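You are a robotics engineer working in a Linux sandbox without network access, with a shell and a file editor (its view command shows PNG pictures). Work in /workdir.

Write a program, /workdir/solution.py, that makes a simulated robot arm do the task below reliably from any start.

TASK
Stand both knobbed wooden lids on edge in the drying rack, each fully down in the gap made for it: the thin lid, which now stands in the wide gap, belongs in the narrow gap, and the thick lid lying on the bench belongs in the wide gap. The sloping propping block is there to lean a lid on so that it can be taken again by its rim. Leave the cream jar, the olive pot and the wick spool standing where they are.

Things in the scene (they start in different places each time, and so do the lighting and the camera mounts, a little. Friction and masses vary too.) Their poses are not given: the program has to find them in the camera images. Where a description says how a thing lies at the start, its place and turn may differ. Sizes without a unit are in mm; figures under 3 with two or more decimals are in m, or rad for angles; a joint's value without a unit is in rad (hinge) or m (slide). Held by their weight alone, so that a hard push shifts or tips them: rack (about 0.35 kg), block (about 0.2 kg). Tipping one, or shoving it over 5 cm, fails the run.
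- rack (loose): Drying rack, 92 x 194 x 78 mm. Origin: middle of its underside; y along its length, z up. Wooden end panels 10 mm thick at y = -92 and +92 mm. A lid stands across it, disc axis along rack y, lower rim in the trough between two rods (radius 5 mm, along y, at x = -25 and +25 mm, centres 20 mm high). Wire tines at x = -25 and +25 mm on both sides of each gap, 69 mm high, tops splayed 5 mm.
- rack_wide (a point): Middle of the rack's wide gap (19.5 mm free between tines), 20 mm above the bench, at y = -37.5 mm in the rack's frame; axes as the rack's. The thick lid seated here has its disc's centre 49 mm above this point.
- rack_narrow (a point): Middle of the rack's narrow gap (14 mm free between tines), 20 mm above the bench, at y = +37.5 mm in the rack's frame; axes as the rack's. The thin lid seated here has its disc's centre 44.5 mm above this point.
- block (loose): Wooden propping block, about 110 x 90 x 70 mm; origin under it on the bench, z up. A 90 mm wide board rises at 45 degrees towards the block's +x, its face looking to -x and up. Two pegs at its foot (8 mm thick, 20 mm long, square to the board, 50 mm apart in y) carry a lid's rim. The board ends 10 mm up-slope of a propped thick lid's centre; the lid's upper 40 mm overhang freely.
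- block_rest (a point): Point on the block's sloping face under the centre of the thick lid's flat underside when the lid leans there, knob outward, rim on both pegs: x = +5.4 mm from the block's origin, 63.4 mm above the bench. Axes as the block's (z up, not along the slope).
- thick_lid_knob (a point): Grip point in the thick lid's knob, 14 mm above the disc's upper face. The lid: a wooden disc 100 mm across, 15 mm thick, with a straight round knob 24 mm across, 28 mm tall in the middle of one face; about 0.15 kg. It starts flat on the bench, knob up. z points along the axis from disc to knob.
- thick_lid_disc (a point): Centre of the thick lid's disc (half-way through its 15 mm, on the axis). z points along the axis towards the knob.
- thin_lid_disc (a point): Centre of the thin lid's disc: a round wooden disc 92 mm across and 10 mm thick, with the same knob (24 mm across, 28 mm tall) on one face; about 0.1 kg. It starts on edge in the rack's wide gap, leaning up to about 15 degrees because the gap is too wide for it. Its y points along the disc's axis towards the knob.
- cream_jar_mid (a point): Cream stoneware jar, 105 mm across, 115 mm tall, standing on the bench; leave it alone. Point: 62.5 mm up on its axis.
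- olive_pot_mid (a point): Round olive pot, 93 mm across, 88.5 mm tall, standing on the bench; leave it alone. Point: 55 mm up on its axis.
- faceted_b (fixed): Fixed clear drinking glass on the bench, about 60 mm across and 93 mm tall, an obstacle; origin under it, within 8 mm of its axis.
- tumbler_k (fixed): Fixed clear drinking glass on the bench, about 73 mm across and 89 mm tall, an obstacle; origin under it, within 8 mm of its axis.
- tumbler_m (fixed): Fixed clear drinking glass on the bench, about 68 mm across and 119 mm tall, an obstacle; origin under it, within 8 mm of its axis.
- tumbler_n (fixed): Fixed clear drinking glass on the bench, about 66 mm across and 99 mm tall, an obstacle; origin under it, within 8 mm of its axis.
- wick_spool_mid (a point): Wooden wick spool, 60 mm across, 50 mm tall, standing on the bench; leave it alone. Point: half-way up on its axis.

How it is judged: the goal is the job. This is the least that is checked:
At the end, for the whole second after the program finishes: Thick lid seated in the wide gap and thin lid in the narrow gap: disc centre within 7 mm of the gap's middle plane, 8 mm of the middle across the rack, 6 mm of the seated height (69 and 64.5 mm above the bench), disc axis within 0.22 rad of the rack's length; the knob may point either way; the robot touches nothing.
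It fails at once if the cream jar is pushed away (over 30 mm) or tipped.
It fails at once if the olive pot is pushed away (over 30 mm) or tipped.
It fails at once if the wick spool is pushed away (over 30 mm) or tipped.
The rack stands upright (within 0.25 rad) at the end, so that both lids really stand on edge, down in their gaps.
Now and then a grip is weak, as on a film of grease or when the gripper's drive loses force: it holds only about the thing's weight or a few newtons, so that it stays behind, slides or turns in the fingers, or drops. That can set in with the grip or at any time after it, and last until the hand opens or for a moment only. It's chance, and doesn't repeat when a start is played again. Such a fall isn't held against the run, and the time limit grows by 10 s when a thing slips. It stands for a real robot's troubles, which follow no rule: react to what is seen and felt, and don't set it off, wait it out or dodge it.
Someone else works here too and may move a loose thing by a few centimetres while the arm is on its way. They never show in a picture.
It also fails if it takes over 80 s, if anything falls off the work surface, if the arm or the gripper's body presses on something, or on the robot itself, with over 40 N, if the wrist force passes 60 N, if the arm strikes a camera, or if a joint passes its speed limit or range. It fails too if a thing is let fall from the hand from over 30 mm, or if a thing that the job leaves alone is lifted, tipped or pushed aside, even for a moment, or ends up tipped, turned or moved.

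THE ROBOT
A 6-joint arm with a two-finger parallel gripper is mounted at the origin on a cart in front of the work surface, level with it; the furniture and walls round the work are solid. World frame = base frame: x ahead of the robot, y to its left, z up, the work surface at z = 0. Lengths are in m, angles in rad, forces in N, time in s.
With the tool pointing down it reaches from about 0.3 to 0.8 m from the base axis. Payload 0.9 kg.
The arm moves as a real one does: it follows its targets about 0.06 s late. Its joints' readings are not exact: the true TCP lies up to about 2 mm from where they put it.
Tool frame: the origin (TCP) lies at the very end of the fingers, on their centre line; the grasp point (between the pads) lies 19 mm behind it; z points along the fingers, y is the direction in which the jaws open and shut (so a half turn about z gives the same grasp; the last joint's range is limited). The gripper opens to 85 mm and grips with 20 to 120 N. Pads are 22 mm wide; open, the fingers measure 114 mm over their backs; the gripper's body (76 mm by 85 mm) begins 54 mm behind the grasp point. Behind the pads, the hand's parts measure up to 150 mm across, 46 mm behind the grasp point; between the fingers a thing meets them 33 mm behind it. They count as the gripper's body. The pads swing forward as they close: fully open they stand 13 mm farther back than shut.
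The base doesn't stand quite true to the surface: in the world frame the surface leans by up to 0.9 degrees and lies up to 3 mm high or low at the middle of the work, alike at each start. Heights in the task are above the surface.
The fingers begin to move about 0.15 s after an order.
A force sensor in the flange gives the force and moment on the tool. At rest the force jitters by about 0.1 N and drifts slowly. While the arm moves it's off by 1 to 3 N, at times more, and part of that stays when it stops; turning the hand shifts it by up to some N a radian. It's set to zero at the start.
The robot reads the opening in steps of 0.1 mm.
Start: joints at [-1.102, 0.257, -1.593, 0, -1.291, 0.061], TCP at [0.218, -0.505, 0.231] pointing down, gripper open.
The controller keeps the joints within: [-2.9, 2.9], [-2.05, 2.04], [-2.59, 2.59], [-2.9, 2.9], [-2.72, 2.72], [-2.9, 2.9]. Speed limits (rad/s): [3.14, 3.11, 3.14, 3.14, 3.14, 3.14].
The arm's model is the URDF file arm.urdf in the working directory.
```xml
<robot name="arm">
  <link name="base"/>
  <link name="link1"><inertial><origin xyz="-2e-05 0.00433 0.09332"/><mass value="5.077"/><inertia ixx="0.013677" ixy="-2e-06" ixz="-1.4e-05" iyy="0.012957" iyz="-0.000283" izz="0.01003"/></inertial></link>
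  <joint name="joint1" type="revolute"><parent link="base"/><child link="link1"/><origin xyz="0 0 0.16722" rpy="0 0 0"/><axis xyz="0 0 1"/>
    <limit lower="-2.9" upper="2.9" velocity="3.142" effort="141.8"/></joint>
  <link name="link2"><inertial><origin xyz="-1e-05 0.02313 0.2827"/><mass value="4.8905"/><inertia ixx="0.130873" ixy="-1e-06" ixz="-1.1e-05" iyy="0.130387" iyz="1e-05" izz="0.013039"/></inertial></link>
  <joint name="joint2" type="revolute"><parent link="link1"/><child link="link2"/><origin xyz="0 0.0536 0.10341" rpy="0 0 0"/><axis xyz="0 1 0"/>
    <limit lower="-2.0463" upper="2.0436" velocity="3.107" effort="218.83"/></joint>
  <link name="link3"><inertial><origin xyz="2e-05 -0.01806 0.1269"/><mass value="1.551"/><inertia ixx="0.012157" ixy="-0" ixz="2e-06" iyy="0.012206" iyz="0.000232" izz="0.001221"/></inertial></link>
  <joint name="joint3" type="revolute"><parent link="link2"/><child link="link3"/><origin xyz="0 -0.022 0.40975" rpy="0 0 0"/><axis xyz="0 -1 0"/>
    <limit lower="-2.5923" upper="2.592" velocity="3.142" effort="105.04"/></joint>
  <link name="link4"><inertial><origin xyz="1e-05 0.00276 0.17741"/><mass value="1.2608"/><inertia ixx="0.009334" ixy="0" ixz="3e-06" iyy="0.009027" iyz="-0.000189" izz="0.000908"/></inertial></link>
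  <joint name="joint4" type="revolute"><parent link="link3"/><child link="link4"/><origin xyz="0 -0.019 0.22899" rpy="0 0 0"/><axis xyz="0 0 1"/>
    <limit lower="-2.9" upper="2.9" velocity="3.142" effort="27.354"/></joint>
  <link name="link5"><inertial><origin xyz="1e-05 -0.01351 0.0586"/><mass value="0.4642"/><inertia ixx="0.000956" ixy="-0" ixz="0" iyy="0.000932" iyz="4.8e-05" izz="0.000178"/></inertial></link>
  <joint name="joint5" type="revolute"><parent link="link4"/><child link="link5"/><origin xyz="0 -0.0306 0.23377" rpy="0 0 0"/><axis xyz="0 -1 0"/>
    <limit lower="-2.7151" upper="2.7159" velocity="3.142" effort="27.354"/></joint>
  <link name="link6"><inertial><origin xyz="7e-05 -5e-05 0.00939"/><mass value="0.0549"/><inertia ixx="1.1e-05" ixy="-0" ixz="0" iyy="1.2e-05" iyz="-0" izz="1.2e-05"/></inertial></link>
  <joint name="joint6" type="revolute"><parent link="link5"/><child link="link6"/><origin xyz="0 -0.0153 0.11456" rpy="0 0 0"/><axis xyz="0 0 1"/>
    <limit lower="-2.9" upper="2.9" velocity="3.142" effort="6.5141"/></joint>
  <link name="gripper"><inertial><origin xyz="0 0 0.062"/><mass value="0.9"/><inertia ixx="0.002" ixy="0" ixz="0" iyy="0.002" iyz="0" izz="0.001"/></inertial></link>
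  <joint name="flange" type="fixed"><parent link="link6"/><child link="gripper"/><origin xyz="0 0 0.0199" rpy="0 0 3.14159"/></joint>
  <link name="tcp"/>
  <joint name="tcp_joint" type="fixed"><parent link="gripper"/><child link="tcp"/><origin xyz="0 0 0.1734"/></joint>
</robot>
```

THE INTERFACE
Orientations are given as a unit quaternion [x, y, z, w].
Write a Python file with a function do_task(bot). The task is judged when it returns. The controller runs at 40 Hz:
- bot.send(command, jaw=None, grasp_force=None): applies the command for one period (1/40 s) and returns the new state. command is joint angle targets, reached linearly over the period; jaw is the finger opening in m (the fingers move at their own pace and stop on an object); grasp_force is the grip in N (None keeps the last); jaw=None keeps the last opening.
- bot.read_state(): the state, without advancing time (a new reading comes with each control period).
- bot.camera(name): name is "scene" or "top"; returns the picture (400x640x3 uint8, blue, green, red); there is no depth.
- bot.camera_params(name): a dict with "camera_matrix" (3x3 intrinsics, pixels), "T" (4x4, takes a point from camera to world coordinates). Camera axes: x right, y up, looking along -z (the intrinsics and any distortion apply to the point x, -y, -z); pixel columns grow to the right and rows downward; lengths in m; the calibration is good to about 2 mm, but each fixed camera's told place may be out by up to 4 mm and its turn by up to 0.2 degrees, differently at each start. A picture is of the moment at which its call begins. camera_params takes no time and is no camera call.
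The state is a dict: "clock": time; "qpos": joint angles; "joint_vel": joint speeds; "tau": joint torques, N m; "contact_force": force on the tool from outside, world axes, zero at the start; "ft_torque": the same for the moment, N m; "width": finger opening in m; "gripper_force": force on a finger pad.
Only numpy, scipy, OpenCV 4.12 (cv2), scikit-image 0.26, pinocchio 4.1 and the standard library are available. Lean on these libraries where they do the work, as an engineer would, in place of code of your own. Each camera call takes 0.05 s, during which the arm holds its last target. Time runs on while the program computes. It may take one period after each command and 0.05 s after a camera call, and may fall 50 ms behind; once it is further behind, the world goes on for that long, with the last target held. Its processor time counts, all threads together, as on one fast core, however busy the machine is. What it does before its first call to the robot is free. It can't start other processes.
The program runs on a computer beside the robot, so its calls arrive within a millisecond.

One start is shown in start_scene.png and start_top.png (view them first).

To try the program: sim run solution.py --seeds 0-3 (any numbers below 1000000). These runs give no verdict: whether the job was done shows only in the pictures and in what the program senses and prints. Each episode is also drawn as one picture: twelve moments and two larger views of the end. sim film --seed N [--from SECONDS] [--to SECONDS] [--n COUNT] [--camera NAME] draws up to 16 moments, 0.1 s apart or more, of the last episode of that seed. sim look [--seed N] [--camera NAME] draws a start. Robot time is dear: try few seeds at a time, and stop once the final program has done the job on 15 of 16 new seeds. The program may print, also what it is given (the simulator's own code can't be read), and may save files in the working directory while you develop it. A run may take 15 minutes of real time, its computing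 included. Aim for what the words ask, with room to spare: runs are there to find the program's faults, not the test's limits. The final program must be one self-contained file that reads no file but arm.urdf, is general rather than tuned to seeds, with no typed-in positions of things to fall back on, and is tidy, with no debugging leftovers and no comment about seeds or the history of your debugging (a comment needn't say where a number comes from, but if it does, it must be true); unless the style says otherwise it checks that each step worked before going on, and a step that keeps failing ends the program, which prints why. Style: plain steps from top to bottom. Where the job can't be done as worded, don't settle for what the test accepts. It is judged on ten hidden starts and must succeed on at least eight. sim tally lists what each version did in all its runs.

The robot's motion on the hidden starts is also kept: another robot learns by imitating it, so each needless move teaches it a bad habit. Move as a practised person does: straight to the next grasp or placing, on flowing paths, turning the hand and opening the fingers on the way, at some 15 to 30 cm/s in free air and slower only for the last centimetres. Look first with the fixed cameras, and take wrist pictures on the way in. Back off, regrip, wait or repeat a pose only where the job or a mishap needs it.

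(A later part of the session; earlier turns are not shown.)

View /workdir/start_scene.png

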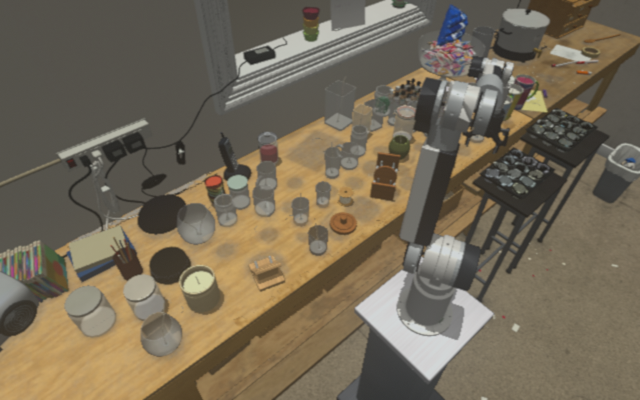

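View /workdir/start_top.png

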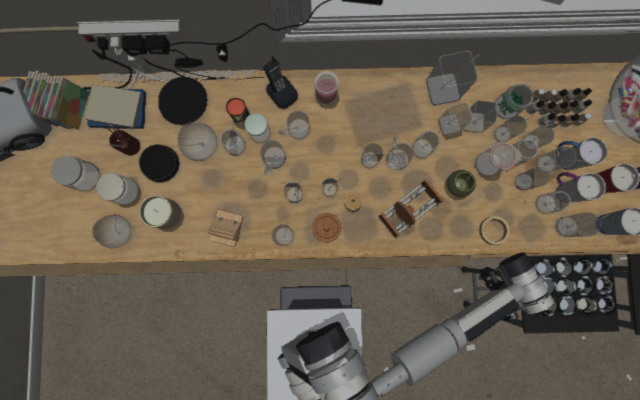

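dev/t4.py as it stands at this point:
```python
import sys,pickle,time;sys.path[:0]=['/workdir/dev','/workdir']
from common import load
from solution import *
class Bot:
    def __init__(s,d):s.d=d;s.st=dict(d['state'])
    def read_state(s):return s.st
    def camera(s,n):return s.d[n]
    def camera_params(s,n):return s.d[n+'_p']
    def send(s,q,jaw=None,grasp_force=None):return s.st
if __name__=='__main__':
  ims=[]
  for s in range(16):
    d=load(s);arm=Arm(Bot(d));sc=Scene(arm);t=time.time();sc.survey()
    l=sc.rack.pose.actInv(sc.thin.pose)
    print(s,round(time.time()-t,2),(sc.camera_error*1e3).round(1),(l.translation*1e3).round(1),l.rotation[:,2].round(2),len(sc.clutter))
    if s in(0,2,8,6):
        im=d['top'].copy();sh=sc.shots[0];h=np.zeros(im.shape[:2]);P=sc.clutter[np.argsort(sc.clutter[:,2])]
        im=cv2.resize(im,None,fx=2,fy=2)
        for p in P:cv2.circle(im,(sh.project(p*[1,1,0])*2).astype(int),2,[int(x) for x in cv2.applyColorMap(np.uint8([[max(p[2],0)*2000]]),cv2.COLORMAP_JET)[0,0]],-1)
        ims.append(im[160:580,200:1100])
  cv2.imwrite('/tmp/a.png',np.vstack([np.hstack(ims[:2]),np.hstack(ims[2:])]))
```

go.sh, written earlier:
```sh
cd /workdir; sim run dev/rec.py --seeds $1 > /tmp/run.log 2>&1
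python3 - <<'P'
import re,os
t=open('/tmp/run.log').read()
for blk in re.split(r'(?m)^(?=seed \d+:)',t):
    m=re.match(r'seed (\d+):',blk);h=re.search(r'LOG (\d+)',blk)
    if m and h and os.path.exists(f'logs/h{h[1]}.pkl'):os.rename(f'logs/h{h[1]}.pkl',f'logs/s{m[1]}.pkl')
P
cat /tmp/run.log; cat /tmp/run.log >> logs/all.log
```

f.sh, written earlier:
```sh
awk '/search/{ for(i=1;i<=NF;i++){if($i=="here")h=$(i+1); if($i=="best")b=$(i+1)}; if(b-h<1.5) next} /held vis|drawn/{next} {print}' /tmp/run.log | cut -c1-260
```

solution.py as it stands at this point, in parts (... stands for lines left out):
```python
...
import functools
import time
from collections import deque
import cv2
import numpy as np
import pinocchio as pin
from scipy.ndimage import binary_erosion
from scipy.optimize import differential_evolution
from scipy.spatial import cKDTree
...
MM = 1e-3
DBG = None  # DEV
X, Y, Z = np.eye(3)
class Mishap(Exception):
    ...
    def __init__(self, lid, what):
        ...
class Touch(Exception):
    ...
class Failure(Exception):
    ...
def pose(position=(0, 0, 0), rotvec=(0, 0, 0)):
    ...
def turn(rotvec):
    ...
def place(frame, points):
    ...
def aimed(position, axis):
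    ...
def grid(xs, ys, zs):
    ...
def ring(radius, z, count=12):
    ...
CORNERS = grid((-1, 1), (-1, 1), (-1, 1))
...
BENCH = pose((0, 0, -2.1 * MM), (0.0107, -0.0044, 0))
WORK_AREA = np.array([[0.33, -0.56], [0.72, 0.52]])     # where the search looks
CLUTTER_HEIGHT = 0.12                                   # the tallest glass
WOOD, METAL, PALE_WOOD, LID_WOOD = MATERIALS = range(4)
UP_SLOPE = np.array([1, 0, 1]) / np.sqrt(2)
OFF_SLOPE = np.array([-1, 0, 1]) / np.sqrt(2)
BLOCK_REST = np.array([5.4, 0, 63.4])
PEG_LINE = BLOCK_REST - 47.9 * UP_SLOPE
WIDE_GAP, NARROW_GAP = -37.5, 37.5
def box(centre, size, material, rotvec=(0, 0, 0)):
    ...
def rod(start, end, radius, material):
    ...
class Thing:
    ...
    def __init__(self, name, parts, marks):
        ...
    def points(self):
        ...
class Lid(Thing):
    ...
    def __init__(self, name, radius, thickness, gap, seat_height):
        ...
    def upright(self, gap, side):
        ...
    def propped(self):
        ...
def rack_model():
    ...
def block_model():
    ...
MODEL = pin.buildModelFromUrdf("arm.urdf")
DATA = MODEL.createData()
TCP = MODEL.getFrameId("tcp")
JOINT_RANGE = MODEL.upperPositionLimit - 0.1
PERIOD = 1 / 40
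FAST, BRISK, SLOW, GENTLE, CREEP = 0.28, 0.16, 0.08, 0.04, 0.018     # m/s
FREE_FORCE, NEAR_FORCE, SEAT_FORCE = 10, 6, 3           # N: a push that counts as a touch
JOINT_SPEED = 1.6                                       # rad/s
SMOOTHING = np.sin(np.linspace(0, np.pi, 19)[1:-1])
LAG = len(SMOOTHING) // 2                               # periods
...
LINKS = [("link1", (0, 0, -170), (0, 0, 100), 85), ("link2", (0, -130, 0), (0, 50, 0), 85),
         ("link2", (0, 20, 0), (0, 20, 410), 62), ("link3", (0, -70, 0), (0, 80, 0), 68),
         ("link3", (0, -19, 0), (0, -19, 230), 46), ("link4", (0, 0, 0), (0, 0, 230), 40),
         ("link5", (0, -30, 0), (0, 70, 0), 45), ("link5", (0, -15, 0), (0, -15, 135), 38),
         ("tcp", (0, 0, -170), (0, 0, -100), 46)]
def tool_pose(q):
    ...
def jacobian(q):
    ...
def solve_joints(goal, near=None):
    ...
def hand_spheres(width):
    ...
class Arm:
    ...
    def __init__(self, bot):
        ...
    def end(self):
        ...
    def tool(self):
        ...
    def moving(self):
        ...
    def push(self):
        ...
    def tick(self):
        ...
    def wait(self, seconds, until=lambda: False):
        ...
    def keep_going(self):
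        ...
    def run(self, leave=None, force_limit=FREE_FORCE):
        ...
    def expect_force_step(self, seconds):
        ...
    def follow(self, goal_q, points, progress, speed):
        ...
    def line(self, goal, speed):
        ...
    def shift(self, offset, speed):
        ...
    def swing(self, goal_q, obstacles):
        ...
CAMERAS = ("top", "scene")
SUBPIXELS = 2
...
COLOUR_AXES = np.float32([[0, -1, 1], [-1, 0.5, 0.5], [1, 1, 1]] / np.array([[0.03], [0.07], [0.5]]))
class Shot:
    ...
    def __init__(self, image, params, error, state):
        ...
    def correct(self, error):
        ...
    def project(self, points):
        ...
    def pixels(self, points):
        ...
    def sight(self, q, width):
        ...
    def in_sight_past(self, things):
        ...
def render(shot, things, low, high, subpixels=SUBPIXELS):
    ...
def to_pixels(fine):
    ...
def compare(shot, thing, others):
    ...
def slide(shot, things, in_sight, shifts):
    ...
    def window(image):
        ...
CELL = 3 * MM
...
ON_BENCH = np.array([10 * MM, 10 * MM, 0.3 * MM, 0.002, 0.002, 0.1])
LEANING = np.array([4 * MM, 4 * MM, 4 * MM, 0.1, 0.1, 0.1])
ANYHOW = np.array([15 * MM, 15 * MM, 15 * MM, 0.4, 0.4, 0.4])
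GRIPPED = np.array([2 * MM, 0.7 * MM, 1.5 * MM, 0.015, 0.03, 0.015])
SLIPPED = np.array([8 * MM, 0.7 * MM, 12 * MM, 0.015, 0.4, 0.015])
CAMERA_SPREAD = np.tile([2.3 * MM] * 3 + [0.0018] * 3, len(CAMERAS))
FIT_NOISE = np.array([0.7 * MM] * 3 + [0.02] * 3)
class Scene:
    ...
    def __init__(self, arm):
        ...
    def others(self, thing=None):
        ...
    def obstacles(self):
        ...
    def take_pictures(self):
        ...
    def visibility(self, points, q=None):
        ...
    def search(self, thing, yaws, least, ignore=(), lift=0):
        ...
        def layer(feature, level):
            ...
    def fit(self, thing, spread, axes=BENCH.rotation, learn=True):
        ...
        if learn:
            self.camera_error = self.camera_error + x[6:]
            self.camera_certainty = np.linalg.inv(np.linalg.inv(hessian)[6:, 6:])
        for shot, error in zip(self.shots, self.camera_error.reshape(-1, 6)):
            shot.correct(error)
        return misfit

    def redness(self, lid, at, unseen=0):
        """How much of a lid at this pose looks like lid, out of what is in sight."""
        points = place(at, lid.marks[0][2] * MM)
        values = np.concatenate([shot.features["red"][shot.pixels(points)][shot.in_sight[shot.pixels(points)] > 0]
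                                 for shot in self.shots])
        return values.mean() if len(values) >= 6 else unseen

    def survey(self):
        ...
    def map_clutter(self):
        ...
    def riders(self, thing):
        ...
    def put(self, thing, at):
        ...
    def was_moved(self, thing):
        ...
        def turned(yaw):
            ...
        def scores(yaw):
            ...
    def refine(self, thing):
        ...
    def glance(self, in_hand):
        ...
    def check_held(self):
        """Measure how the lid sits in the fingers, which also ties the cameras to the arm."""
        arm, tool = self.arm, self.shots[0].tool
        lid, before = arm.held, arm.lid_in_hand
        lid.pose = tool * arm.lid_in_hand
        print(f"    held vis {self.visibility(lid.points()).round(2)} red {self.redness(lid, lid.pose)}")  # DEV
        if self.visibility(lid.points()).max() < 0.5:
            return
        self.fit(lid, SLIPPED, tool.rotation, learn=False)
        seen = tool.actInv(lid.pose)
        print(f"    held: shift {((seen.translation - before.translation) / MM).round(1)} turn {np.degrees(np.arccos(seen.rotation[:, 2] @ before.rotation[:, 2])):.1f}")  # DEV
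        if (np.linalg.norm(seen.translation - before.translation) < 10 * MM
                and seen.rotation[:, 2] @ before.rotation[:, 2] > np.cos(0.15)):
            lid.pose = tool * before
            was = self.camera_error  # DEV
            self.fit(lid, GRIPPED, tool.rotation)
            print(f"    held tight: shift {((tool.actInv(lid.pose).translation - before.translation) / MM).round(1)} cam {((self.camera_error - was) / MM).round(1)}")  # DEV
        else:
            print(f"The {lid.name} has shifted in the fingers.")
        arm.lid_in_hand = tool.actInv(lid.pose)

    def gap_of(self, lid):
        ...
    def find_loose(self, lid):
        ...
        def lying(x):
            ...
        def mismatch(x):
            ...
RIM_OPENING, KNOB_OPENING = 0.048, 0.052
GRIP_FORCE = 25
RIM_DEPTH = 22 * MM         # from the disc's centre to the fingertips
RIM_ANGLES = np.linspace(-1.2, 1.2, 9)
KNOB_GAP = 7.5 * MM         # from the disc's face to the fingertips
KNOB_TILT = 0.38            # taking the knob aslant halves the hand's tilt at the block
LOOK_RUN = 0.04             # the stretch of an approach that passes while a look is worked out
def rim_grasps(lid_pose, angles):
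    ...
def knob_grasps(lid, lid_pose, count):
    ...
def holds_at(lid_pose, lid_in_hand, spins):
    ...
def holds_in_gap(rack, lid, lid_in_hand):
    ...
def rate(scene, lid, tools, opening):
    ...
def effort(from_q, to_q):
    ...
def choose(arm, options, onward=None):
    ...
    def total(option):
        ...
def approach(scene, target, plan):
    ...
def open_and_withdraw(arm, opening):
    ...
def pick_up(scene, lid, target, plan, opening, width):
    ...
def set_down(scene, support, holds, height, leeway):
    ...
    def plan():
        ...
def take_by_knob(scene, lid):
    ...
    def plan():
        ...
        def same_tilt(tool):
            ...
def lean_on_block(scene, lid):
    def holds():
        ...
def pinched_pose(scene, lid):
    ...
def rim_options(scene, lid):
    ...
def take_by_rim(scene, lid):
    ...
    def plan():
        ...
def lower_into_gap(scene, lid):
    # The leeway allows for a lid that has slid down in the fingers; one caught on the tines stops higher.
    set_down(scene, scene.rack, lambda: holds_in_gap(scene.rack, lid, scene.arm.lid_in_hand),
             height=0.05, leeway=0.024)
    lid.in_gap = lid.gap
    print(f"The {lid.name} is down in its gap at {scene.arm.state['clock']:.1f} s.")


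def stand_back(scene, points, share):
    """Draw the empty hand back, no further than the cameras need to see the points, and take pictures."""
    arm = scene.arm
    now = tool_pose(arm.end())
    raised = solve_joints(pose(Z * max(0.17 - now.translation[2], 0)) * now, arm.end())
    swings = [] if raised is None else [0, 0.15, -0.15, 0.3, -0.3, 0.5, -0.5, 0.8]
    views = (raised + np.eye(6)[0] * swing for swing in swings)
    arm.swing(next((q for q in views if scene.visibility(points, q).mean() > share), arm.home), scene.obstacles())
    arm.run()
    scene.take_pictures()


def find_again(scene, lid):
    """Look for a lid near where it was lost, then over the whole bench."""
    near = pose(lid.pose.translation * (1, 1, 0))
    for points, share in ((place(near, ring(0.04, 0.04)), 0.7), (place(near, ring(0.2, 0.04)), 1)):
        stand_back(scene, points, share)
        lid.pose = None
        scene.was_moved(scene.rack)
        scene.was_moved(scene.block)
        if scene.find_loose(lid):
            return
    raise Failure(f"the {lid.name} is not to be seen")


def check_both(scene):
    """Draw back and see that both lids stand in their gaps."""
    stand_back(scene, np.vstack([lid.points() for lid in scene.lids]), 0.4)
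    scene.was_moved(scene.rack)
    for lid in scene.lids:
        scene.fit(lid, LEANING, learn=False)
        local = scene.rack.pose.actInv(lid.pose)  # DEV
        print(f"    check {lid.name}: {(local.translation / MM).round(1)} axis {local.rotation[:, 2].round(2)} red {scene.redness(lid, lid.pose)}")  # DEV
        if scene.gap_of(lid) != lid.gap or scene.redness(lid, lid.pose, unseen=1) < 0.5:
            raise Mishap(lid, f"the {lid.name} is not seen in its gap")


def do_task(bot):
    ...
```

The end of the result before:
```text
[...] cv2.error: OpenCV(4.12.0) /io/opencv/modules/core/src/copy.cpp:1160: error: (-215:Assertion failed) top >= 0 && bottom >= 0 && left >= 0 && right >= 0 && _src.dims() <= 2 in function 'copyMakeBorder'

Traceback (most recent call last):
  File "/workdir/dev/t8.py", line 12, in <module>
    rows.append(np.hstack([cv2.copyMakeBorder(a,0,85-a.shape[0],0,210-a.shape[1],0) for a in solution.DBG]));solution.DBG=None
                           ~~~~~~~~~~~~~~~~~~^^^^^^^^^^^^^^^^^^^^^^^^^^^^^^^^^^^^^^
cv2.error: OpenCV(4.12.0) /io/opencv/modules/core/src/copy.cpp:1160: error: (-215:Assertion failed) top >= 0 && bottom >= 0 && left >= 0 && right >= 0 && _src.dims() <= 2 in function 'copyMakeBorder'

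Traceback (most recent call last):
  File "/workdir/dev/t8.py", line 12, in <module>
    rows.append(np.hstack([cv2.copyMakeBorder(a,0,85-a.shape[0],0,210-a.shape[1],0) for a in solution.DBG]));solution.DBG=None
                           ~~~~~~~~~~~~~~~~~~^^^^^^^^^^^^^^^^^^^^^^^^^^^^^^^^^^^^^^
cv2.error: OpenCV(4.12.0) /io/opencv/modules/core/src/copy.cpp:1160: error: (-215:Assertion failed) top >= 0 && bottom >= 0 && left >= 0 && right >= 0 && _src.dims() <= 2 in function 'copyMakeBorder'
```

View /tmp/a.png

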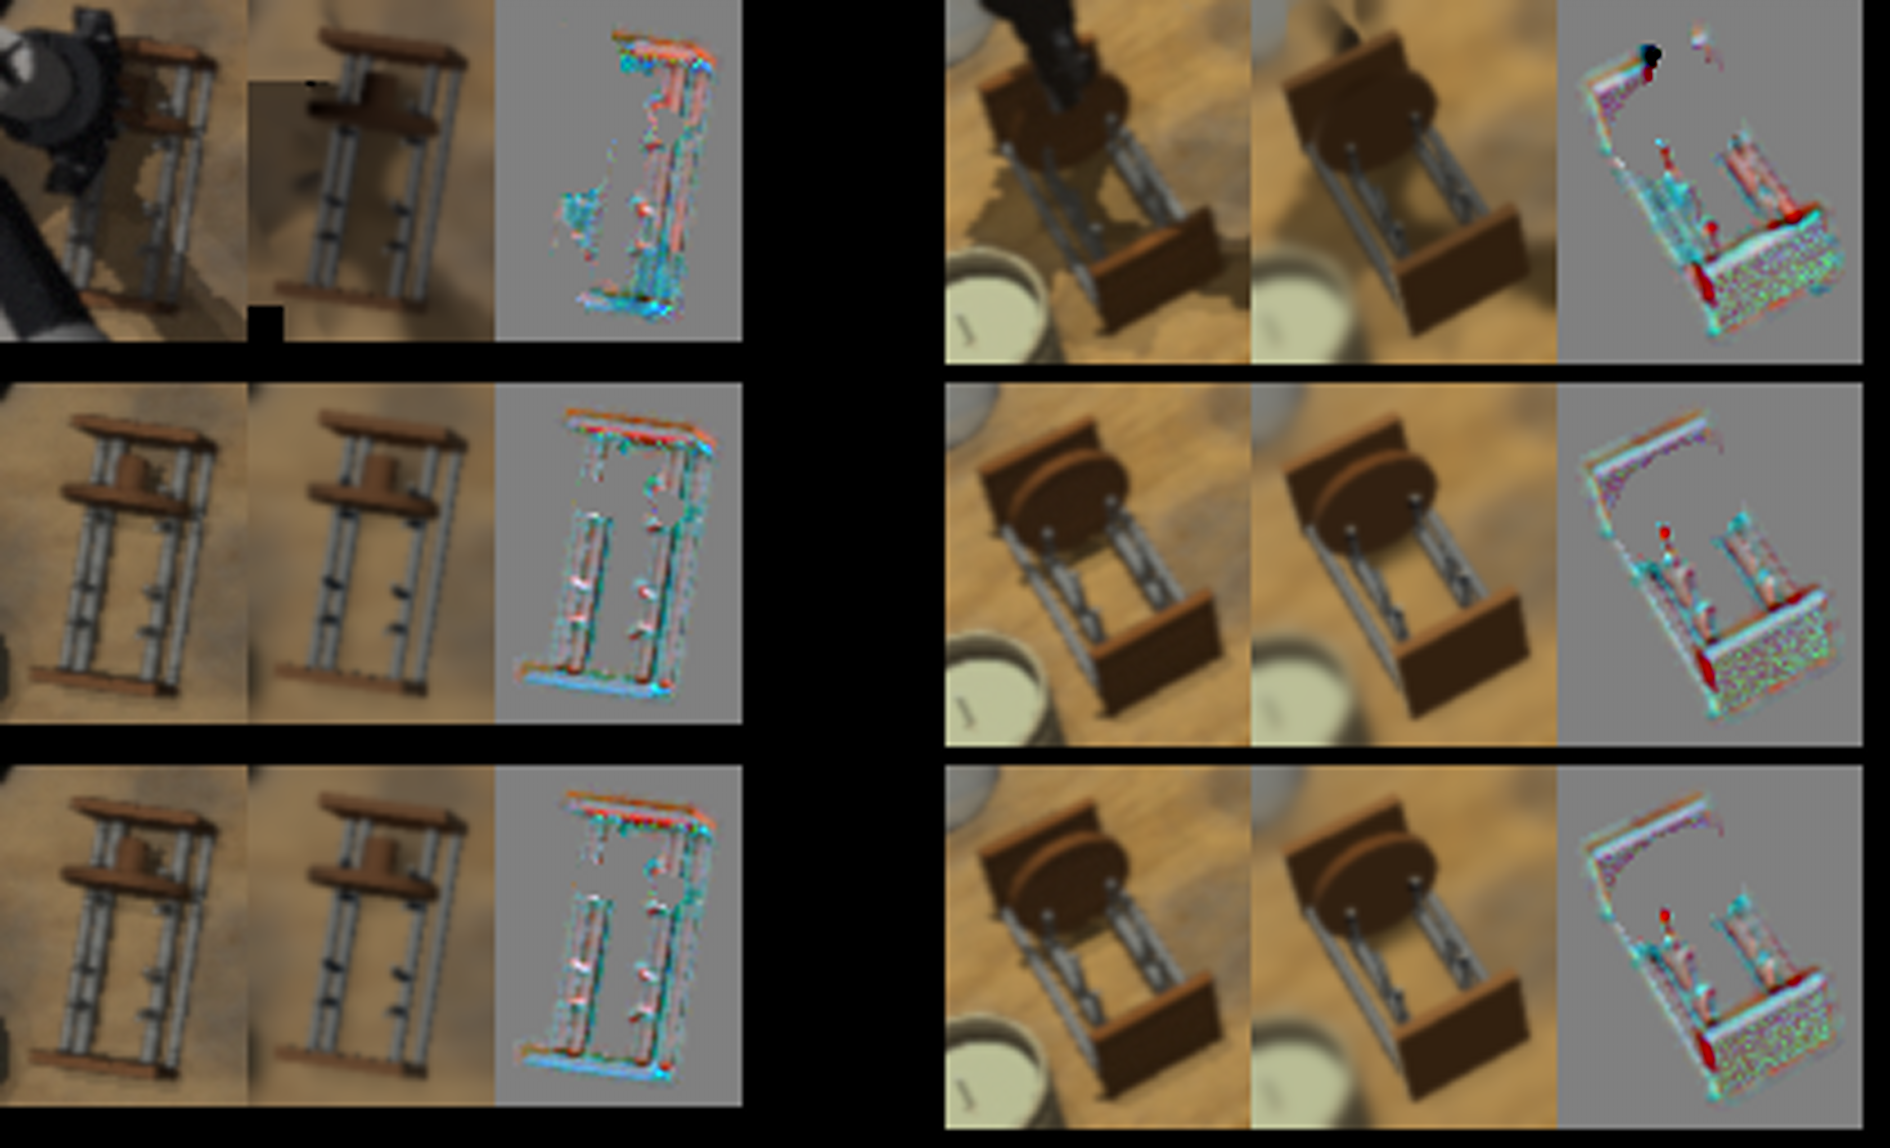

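```bash
cd /workdir; cat > dev/t9.py <<'E'
from t4 import *
import io,contextlib
for seed in range(16):
    d=load(seed);arm=Arm(Bot(d));sc=Scene(arm);sc.survey()
    for lid in sc.lids:
        P=lid.pose;g=lid.in_gap;lid.pose=None;t=time.time()
        ok=sc.find_loose(lid);print(seed,ok,round(time.time()-t,2),((lid.pose.translation-P.translation)*1e3).round(),np.degrees(np.arccos(min(1,lid.pose.rotation[:,2]@P.rotation[:,2]))).round())
        lid.pose=P;lid.in_gap=g
E
OMP_NUM_THREADS=1 python3 dev/t9.py | paste - - | cut -c1-230
```

```bash
cd /workdir; python3 - <<'E'
s=open('solution.py').read()
def rep(a,b):
    global s
    assert a in s,a
    s=s.replace(a,b)
def between(a,b,new):
    global s
    i=s.index(a);j=s.index(b,i);s=s[:i]+new+s[j:]
between("def stand_back","def find_again",'''def stand_back(scene, good_view):
    """Draw the empty hand back, no further than needed for a good view, and take pictures."""
    arm = scene.arm
    now = tool_pose(arm.end())
    raised = solve_joints(pose(Z * max(0.16 - now.translation[2], 0)) * now, arm.end())
    swings = [] if raised is None else [0, 0.12, -0.12, 0.24, -0.24, 0.36, -0.36, 0.5, -0.5, 0.8]
    views = (raised + np.eye(6)[0] * swing for swing in swings)
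    arm.swing(next(filter(good_view, views), arm.home), scene.obstacles())
    arm.run()
    scene.take_pictures()


''')
rep('''    for points, share in ((place(near, ring(0.04, 0.04)), 0.7), (place(near, ring(0.2, 0.04)), 1)):
        stand_back(scene, points, share)
''','''    for points in (place(near, ring(0.04, 0.04)), place(near, ring(0.2, 0.04))):
        stand_back(scene, lambda q: scene.visibility(points, q).min() > 0.7)
''')
rep("stand_back(scene, np.vstack([lid.points() for lid in scene.lids]), 0.4)","stand_back(scene, lambda q: all(scene.visibility(lid.points(), q).max() > 0.6 for lid in scene.lids))")
rep('''        scene.fit(lid, LEANING, learn=False)
        local''','''        scene.fit(lid, LEANING / 2, learn=False)
        local''')
rep("lid.pose, unseen=1)","lid.pose)");rep("def redness(self, lid, at, unseen=0)","def redness(self, lid, at)");rep("else unseen","else 0")
open('solution.py','w').write(s)
E
time sh dev/go.sh 8-11 >/dev/null; sh dev/f.sh | grep -v "held tight"
```

```text
    loose thin lid: -253 [0.319, 0.415] at [ 0.472 -0.339  0.056] axis [ 0.06 -0.95 -0.3 ] gap -37.5 red 0.8965460658073425	0 True 0.83 [-0. -1. -2.] 0.0
    loose thick lid: -465 [0.142, 1.172] at [ 0.501 -0.162  0.006] axis [-0.   -0.01  1.  ] gap None red 0.9977924823760986	0 True 0.52 [0. 0. 0.] 0.0
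    loose thin lid: -145 [0.707, 1.454] at [0.545 0.37  0.07 ] axis [-0.3  -0.91 -0.29] gap -37.5 red 0.995830774307251	1 True 0.87 [-2. -2.  1.] 2.0
    loose thick lid: -479 [0.199, 1.236] at [ 0.535 -0.185  0.006] axis [-0.   -0.01  1.  ] gap None red 1.0	1 True 0.59 [ 1. -2. -0.] 0.0
    loose thin lid: -186 [1.068, 1.221] at [ 0.519 -0.324  0.062] axis [ 0.45 -0.75  0.48] gap None red 0.9569748640060425	2 True 0.65 [ 2. -5.  2.] 34.0
    loose thick lid: -410 [0.235, 1.23] at [ 0.505 -0.152  0.006] axis [-0.   -0.01  1.  ] gap None red 0.9601356983184814	2 True 0.61 [-0.  0.  0.] 0.0
    loose thin lid: -19 [0.622, 0.934] at [ 0.464 -0.406  0.064] axis [-0.49  0.86 -0.15] gap None red 0.7683665752410889	3 False 0.88 [-2.  2.  1.] 2.0
    loose thick lid: -409 [0.249, 1.27] at [ 0.439 -0.162  0.006] axis [-0.   -0.01  1.  ] gap None red 0.959763765335083	3 True 0.59 [-0.  1.  0.] 0.0
    loose thin lid: -248 [0.758, 0.956] at [0.467 0.309 0.061] axis [ 0.45 -0.89 -0.12] gap -37.5 red 0.9722222089767456	4 True 0.65 [ 3. -1. -4.] 9.0
    loose thick lid: -492 [0.179, 1.201] at [ 0.402 -0.163  0.005] axis [-0.   -0.01  1.  ] gap None red 0.9976624250411987	4 True 0.51 [-0. -0. -0.] 0.0
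    loose thin lid: -126 [0.589, 1.008] at [ 0.414 -0.422  0.067] axis [ 0.96  0.24 -0.16] gap -37.5 red 0.9506434798240662	5 True 0.86 [-1.  2.  7.] 2.0
    loose thick lid: -478 [0.227, 1.268] at [ 0.443 -0.102  0.006] axis [-0.   -0.01  1.  ] gap None red 1.0	5 True 0.52 [-0. -0. -0.] 0.0
    loose thin lid: 62 [1.247, 0.938] at [ 0.465 -0.418  0.063] axis [ 0.79  0.6  -0.1 ] gap None red 0.1265195906162262	6 False 1.39 [19. 21.  2.] 8.0
    loose thick lid: -304 [0.113, 1.155] at [ 0.485 -0.197  0.005] axis [-0.   -0.01  1.  ] gap None red 0.8486340641975403	6 True 0.61 [-0.  0.  0.] 0.0
    loose thin lid: -249 [0.573, 0.903] at [0.459 0.377 0.067] axis [ 0.97 -0.16 -0.17] gap -37.5 red 0.9079997539520264	7 True 0.61 [ 1.  0. -0.] 1.0
    loose thick lid: -462 [0.213, 1.269] at [ 0.449 -0.196  0.005] axis [-0.   -0.01  1.  ] gap None red 0.9962853193283081	7 True 0.39 [-0.  0.  0.] 0.0
    loose thin lid: -27 [1.792, 1.919] at [ 0.497 -0.367  0.069] axis [ 0.74  0.65 -0.16] gap None red 0.5595897436141968	8 False 0.85 [-18.  -7.   7.] 146.0
    loose thick lid: -447 [0.19, 1.231] at [ 0.509 -0.228  0.005] axis [-0.   -0.01  1.  ] gap None red 1.0	8 True 0.46 [-1.  0. -0.] 0.0
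    loose thin lid: -33 [1.617, 1.858] at [ 0.494 -0.31   0.064] axis [ 0.75  0.65 -0.14] gap None red 0.4582315981388092	9 False 0.83 [-18. -10.   2.] 143.0
    loose thick lid: -447 [0.219, 1.256] at [ 0.476 -0.159  0.006] axis [-0.   -0.01  1.  ] gap None red 0.9960160851478577	9 True 0.55 [-0. -1.  0.] 0.0
    loose thin lid: -262 [0.281, 0.557] at [0.421 0.328 0.066] axis [ 0.77 -0.54 -0.33] gap -37.5 red 0.8864333033561707	10 True 0.74 [ 0. -1. -0.] 1.0
    loose thick lid: -462 [0.137, 1.161] at [ 0.446 -0.242  0.005] axis [-0.   -0.01  1.  ] gap None red 0.9988393783569336	10 True 0.55 [ 0. -0. -0.] 0.0
    loose thin lid: -111 [0.506, 0.904] at [0.509 0.251 0.064] axis [ 0.18 -0.97 -0.16] gap -37.5 red 0.8417437076568604	11 True 0.83 [-0.  1. -3.] 1.0
    loose thick lid: -438 [0.215, 1.237] at [ 0.435 -0.14   0.006] axis [-0.   -0.01  1.  ] gap None red 0.9651110172271729	11 True 0.49 [ 0. -1. -0.] 0.0
    loose thin lid: -233 [0.513, 0.893] at [0.511 0.276 0.067] axis [ 0.89 -0.4  -0.22] gap -37.5 red 0.9287590384483337	12 True 0.81 [-0. -2. -1.] 3.0
    loose thick lid: -471 [0.162, 1.21] at [ 0.404 -0.115  0.006] axis [-0.   -0.01  1.  ] gap None red 0.9978934526443481	12 True 0.43 [-0.  0. -0.] 0.0
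    loose thin lid: -225 [0.417, 0.848] at [0.421 0.299 0.064] axis [ 0.99  0.09 -0.14] gap -37.5 red 0.930512011051178	13 True 0.82 [ 0. -0. -2.] 1.0
    loose thick lid: -498 [0.188, 1.219] at [ 0.428 -0.055  0.007] axis [-0.   -0.01  1.  ] gap None red 1.0	13 True 0.48 [-0.  0.  0.] 0.0
    loose thin lid: -72 [0.438, 1.667] at [0.529 0.253 0.069] axis [-0.75 -0.64 -0.17] gap -37.5 red 0.9067963361740112	14 False 0.8 [-2.  1.  1.] 0.0
    loose thick lid: -447 [0.164, 1.199] at [ 0.456 -0.232  0.005] axis [-0.   -0.01  1.  ] gap None red 0.9809008836746216	14 True 0.42 [-0.  0. -0.] 0.0
    loose thin lid: -158 [0.394, 0.972] at [0.403 0.328 0.069] axis [ 0.28 -0.94 -0.19] gap -37.5 red 0.9529654383659363	15 True 0.84 [ 1. -2. -1.] 0.0
    loose thick lid: -510 [0.171, 1.208] at [ 0.422 -0.102  0.006] axis [-0.   -0.01  1.  ] gap None red 1.0	15 True 0.53 [ 1. -1. -0.] 0.0
```

```text
seed 8: ran (24.29 s, 0.27 s of it while the program computed)
  peaks (forces smoothed over 0.04 s; joint_speed as a share of its limit): {'wrist_N': 8.61, 'joint_speed': 0.49}; upsets: ['thick_lid was moved 16 mm at 2.2 s']
  printed:
        chose q [-0.55  0.58 -1.49  0.01 -1.06  0.77] spare 50 room 16 tilt 0
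        refine rack: [ 0.1  0.1 -0. ] turn [ 0. -0.  0.] vis [0.38 0.51] t=1.99
        search thick lid: here 787.7 best 926.0
        refine thick lid: [-1.2  0.1  0. ] turn [ 0.  0. -0.] vis [1. 1.] t=3.09
    The thick lid has been moved by 15 mm.
        grip: width 9.4 force 29.6 push [-0.1  0.4  2.2] t=3.29
        chose q [-0.64  0.48 -1.64  0.01 -1.01  0.68] spare 73 room 24 tilt 0
        refine rack: [ 0. -0. -0.] turn [-0.  -0.   0.3] vis [0.33 0.58] t=4.47
        set down: short 0.2 push [-0.8  2.4  8.9] t=5.99
    The thin lid is down in its gap at 6.3 s.
        chose q [-0.52  0.66 -1.55  0.37 -1.16  0.86] spare 49 room 20 tilt 22
        refine thick lid: [-0.1  0.   0. ] turn [0. 0. 0.] vis [1. 1.] t=7.64
        grip: width 22.9 force 25.8 push [-0.2 -1.2  6.3] t=8.92
        chose q [ 0.2   0.55 -1.7   0.55 -1.41  2.21] spare 30 room 14 tilt 41
        held: shift [-0.5 -0.  -0.5] turn 0.4
        set down: short 1.9 push [ 2.5 -1.7  9.5] t=12.97
        chose q [ 1.12  0.51 -2.04 -0.85 -1.29  0.51] spare 96 room 10 tilt 54
        refine thick lid: [ 0.8 -0.3 -0.3] turn [-0.3  0.4  0.4] vis [1.   0.88] t=15.14
        grip: width 14.6 force 29.9 push [-0.3  0.3 -1. ] t=16.42
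        chose q [-0.55  0.58 -1.49  0.01 -1.07  0.76] spare 55 room 24 tilt 0
        held: shift [ 1.2  0.  -0.9] turn 0.6
        refine rack: [-1.2 -0.1  0. ] turn [-0.  -0.  -0.2] vis [0.38 0.5 ] t=19.74
        set down: short -0.5 push [-0.6  2.  10.9] t=21.19
    The thick lid is down in its gap at 21.5 s.
        check thin lid: [ 0.9 40.2 64.5] axis [0.05 1.   0.05] red 1.0
        check thick lid: [  0.2 -37.6  68.4] axis [ 0.    1.   -0.01] red 0.9637960195541382
    Both lids stand in their gaps.
    LOG 75960482
seed 9: ran (24.76 s, 0.23 s of it while the program computed)
  peaks (forces smoothed over 0.04 s; joint_speed as a share of its limit): {'wrist_N': 11.5, 'joint_speed': 0.49}; upsets: ['thick_lid was moved 22 mm at 2.4 s']
  printed:
        chose q [-0.47  0.51 -1.61  0.   -1.03  0.93] spare 43 room 16 tilt 0
        refine rack: [ 0.6 -0.  -0. ] turn [-0.  -0.   0.1] vis [0.3  0.75] t=2.06
        search thick lid: here 627.0 best 911.8
        refine thick lid: [ 0.2  1.5 -0. ] turn [ 0. -0.  0.] vis [0.91 1.  ] t=3.13
    The thick lid has been moved by 23 mm.
        grip: width 9.4 force 29.6 push [-0.1  0.1  2.2] t=3.33
        chose q [-0.55  0.39 -1.77  0.   -0.97  0.84] spare 83 room 24 tilt 0
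        held: shift [ 1.2  0.  -0.1] turn 0.6
        refine rack: [ 0.1  0.1 -0. ] turn [-0.  -0.  -0.1] vis [0.15 0.88] t=4.56
        set down: short 0.0 push [-0.8  1.6 13.4] t=6.06
    The thin lid is down in its gap at 6.4 s.
        chose q [-0.5   0.51 -1.78  0.39 -1.07  0.84] spare 87 room 20 tilt 22
        refine thick lid: [-0.2  0.6 -0. ] turn [ 0. -0. -0.] vis [0.99 1.  ] t=7.53
        grip: width 22.9 force 25.8 push [-0.  -1.9  7.4] t=8.81
        chose q [ 0.62  0.74 -1.33  0.27 -1.57  2.39] spare 62 room 15 tilt 32
        held: shift [ 0.7 -0.4 -1.6] turn 0.8
        set down: short 0.9 push [1.5 1.5 9.3] t=13.18
        chose q [ 0.21  0.29 -2.22  1.45 -0.86 -0.26] spare 51 room 10 tilt 55
        refine thick lid: [-1.   2.1  0.8] turn [-0.2  0.1  0.1] vis [0.98 1.  ] t=15.86
        grip: width 14.6 force 30.6 push [-0.5 -0.3 -0.5] t=17.13
        chose q [-0.47  0.5  -1.6   0.   -1.04  0.93] spare 48 room 24 tilt 0
        held: shift [-1.6 -0.  -2.6] turn 0.0
        refine rack: [-4.4  1.7  0.1] turn [-0.   0.   0.1] vis [0.32 0.73] t=20.66
        set down: short -0.5 push [-1.2 -2.3  9.4] t=22.13
    The thick lid is down in its gap at 22.5 s.
        check thin lid: [-0.8 38.3 63.5] axis [ 0.03  1.   -0.  ] red 0.6787216663360596
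        check thick lid: [ -0.9 -38.5  69.5] axis [-0.06 -1.   -0.01] red 0.7859624028205872
    Both lids stand in their gaps.
    LOG 73223746
seed 10: ran (27.72 s, 0.29 s of it while the program computed)
  peaks (forces smoothed over 0.04 s; joint_speed as a share of its limit): {'wrist_N': 18.85, 'joint_speed': 0.5}
  printed:
        chose q [ 0.73  0.36 -1.79  0.   -0.99 -0.2 ] spare 108 room 16 tilt 0
        refine rack: [ 0.1 -0.   0. ] turn [-0.  -0.   0.1] vis [0.72 0.88] t=3.79
        grip: width 9.4 force 29.2 push [-0.5  0.7  1.1] t=5.12
        chose q [ 0.6   0.41 -1.72  0.   -1.01 -0.34] spare inf room 24 tilt 0
        held: shift [-0.8  0.1  2.2] turn 0.4
        refine rack: [-0.1 -0.  -0. ] turn [-0. -0.  0.] vis [0.75 1.  ] t=6.39
        set down: short -0.6 push [-1.4 -0.  11.8] t=7.87
    The thin lid is down in its gap at 8.2 s.
        chose q [-0.36  0.64 -1.62 -0.13 -1.24 -0.3 ] spare 106 room 20 tilt 22
        refine thick lid: [-0.1  0.1 -0. ] turn [-0.  0.  0.] vis [0.69 0.89] t=10.87
        grip: width 22.9 force 25.6 push [1.7 0.3 6.4] t=12.14
        chose q [-0.34  0.84 -1.32 -0.65 -1.35 -2.46] spare 26 room 14 tilt 40
        held: shift [2.2 0.  0.3] turn 2.0
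        set down: short 2.0 push [1.6 0.6 4.6] t=15.84
        chose q [-1.02  0.75 -1.4   0.87 -1.28 -0.25] spare 49 room 14 tilt 48
        refine thick lid: [-0.3  0.7  0.2] turn [ 0.1  0.4 -0.2] vis [1. 1.] t=18.29
        grip: width 14.5 force 30.4 push [-0.1  0.1 -1.4] t=19.59
        chose q [ 0.73  0.36 -1.79  0.   -0.99 -0.2 ] spare 110 room 24 tilt 0
        held: shift [4.  0.3 2. ] turn 0.6
        refine rack: [-0.2  0.1  0. ] turn [-0.  -0.   0.1] vis [0.8  0.94] t=23.47
        set down: short -3.2 push [-1.5 -1.1 18.2] t=25.09
    The thick lid is down in its gap at 25.4 s.
        check thin lid: [ 0.3 38.3 65. ] axis [ 0.    1.   -0.04] red 0.8443630933761597
        check thick lid: [ -0.7 -37.7  66.8] axis [ 0.   -1.   -0.01] red 0.8719813823699951
    Both lids stand in their gaps.
    LOG 79434172
seed 11: ran (26.17 s, 0.35 s of it while the program computed)
  peaks (forces smoothed over 0.04 s; joint_speed as a share of its limit): {'wrist_N': 10.73, 'joint_speed': 0.5}
  printed:
        chose q [ 0.52  0.44 -1.68  0.01 -1.01  0.33] spare 54 room 16 tilt 1
        refine rack: [ 0.1 -0.2 -0. ] turn [-0.  -0.  -0.1] vis [0.62 1.  ] t=3.74
        grip: width 9.4 force 29.7 push [-0.4  0.4  2.7] t=5.02
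        chose q [ 0.39  0.41 -1.73  0.01 -1.    0.2 ] spare 60 room 24 tilt 1
        held: shift [-0.8  0.2  2.6] turn 0.8
        refine rack: [-0.1  0.1 -0. ] turn [-0.   0.   0.2] vis [0.46 1.  ] t=6.32
        set down: short -0.0 push [-3.5 -0.2 12.5] t=7.74
    The thin lid is down in its gap at 8.1 s.
        chose q [-0.2   0.56 -1.75 -0.07 -1.2  -0.16] spare 41 room 20 tilt 22
        refine thick lid: [ 1.1 -0.2 -0. ] turn [ 0. -0. -0.] vis [0.7 1. ] t=10.04
        grip: width 23.1 force 25.7 push [1.2 0.6 6.5] t=11.29
        chose q [-0.46  0.69 -1.5  -0.34 -1.43 -2.51] spare 40 room 15 tilt 32
        held: shift [ 3.7 -0.   8.1] turn 1.3
        set down: short -1.0 push [1.4 1.5 7.6] t=15.27
        chose q [-1.23  0.53 -1.87  1.04 -1.2  -0.26] spare 77 room 10 tilt 54
        refine thick lid: [-0.9  0.7  2.7] turn [0.  0.3 0. ] vis [1. 1.] t=17.77
        grip: width 14.5 force 30.5 push [-0.1 -0.  -0.3] t=19.02
        chose q [ 0.52  0.43 -1.68  0.01 -1.02  0.33] spare 56 room 24 tilt 1
        held: shift [-1.8  0.4 -0.8] turn 0.8
        refine rack: [-0.1  0.1  0. ] turn [-0.   0.   0.2] vis [0.71 1.  ] t=22.39
        set down: short 4.2 push [2.  0.5 8.7] t=23.59
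    The thick lid is down in its gap at 23.9 s.
        check thin lid: [-0.7 37.2 65.9] axis [ 0.02  1.   -0.02] red 0.8938185572624207
        check thick lid: [ -1.2 -37.6  71.7] axis [ 0.01 -1.    0.01] red 0.9396052956581116
    Both lids stand in their gaps.
    LOG 72356017
4 run

real	2m24.491s
user	0m0.082s
sys	0m0.039s
```

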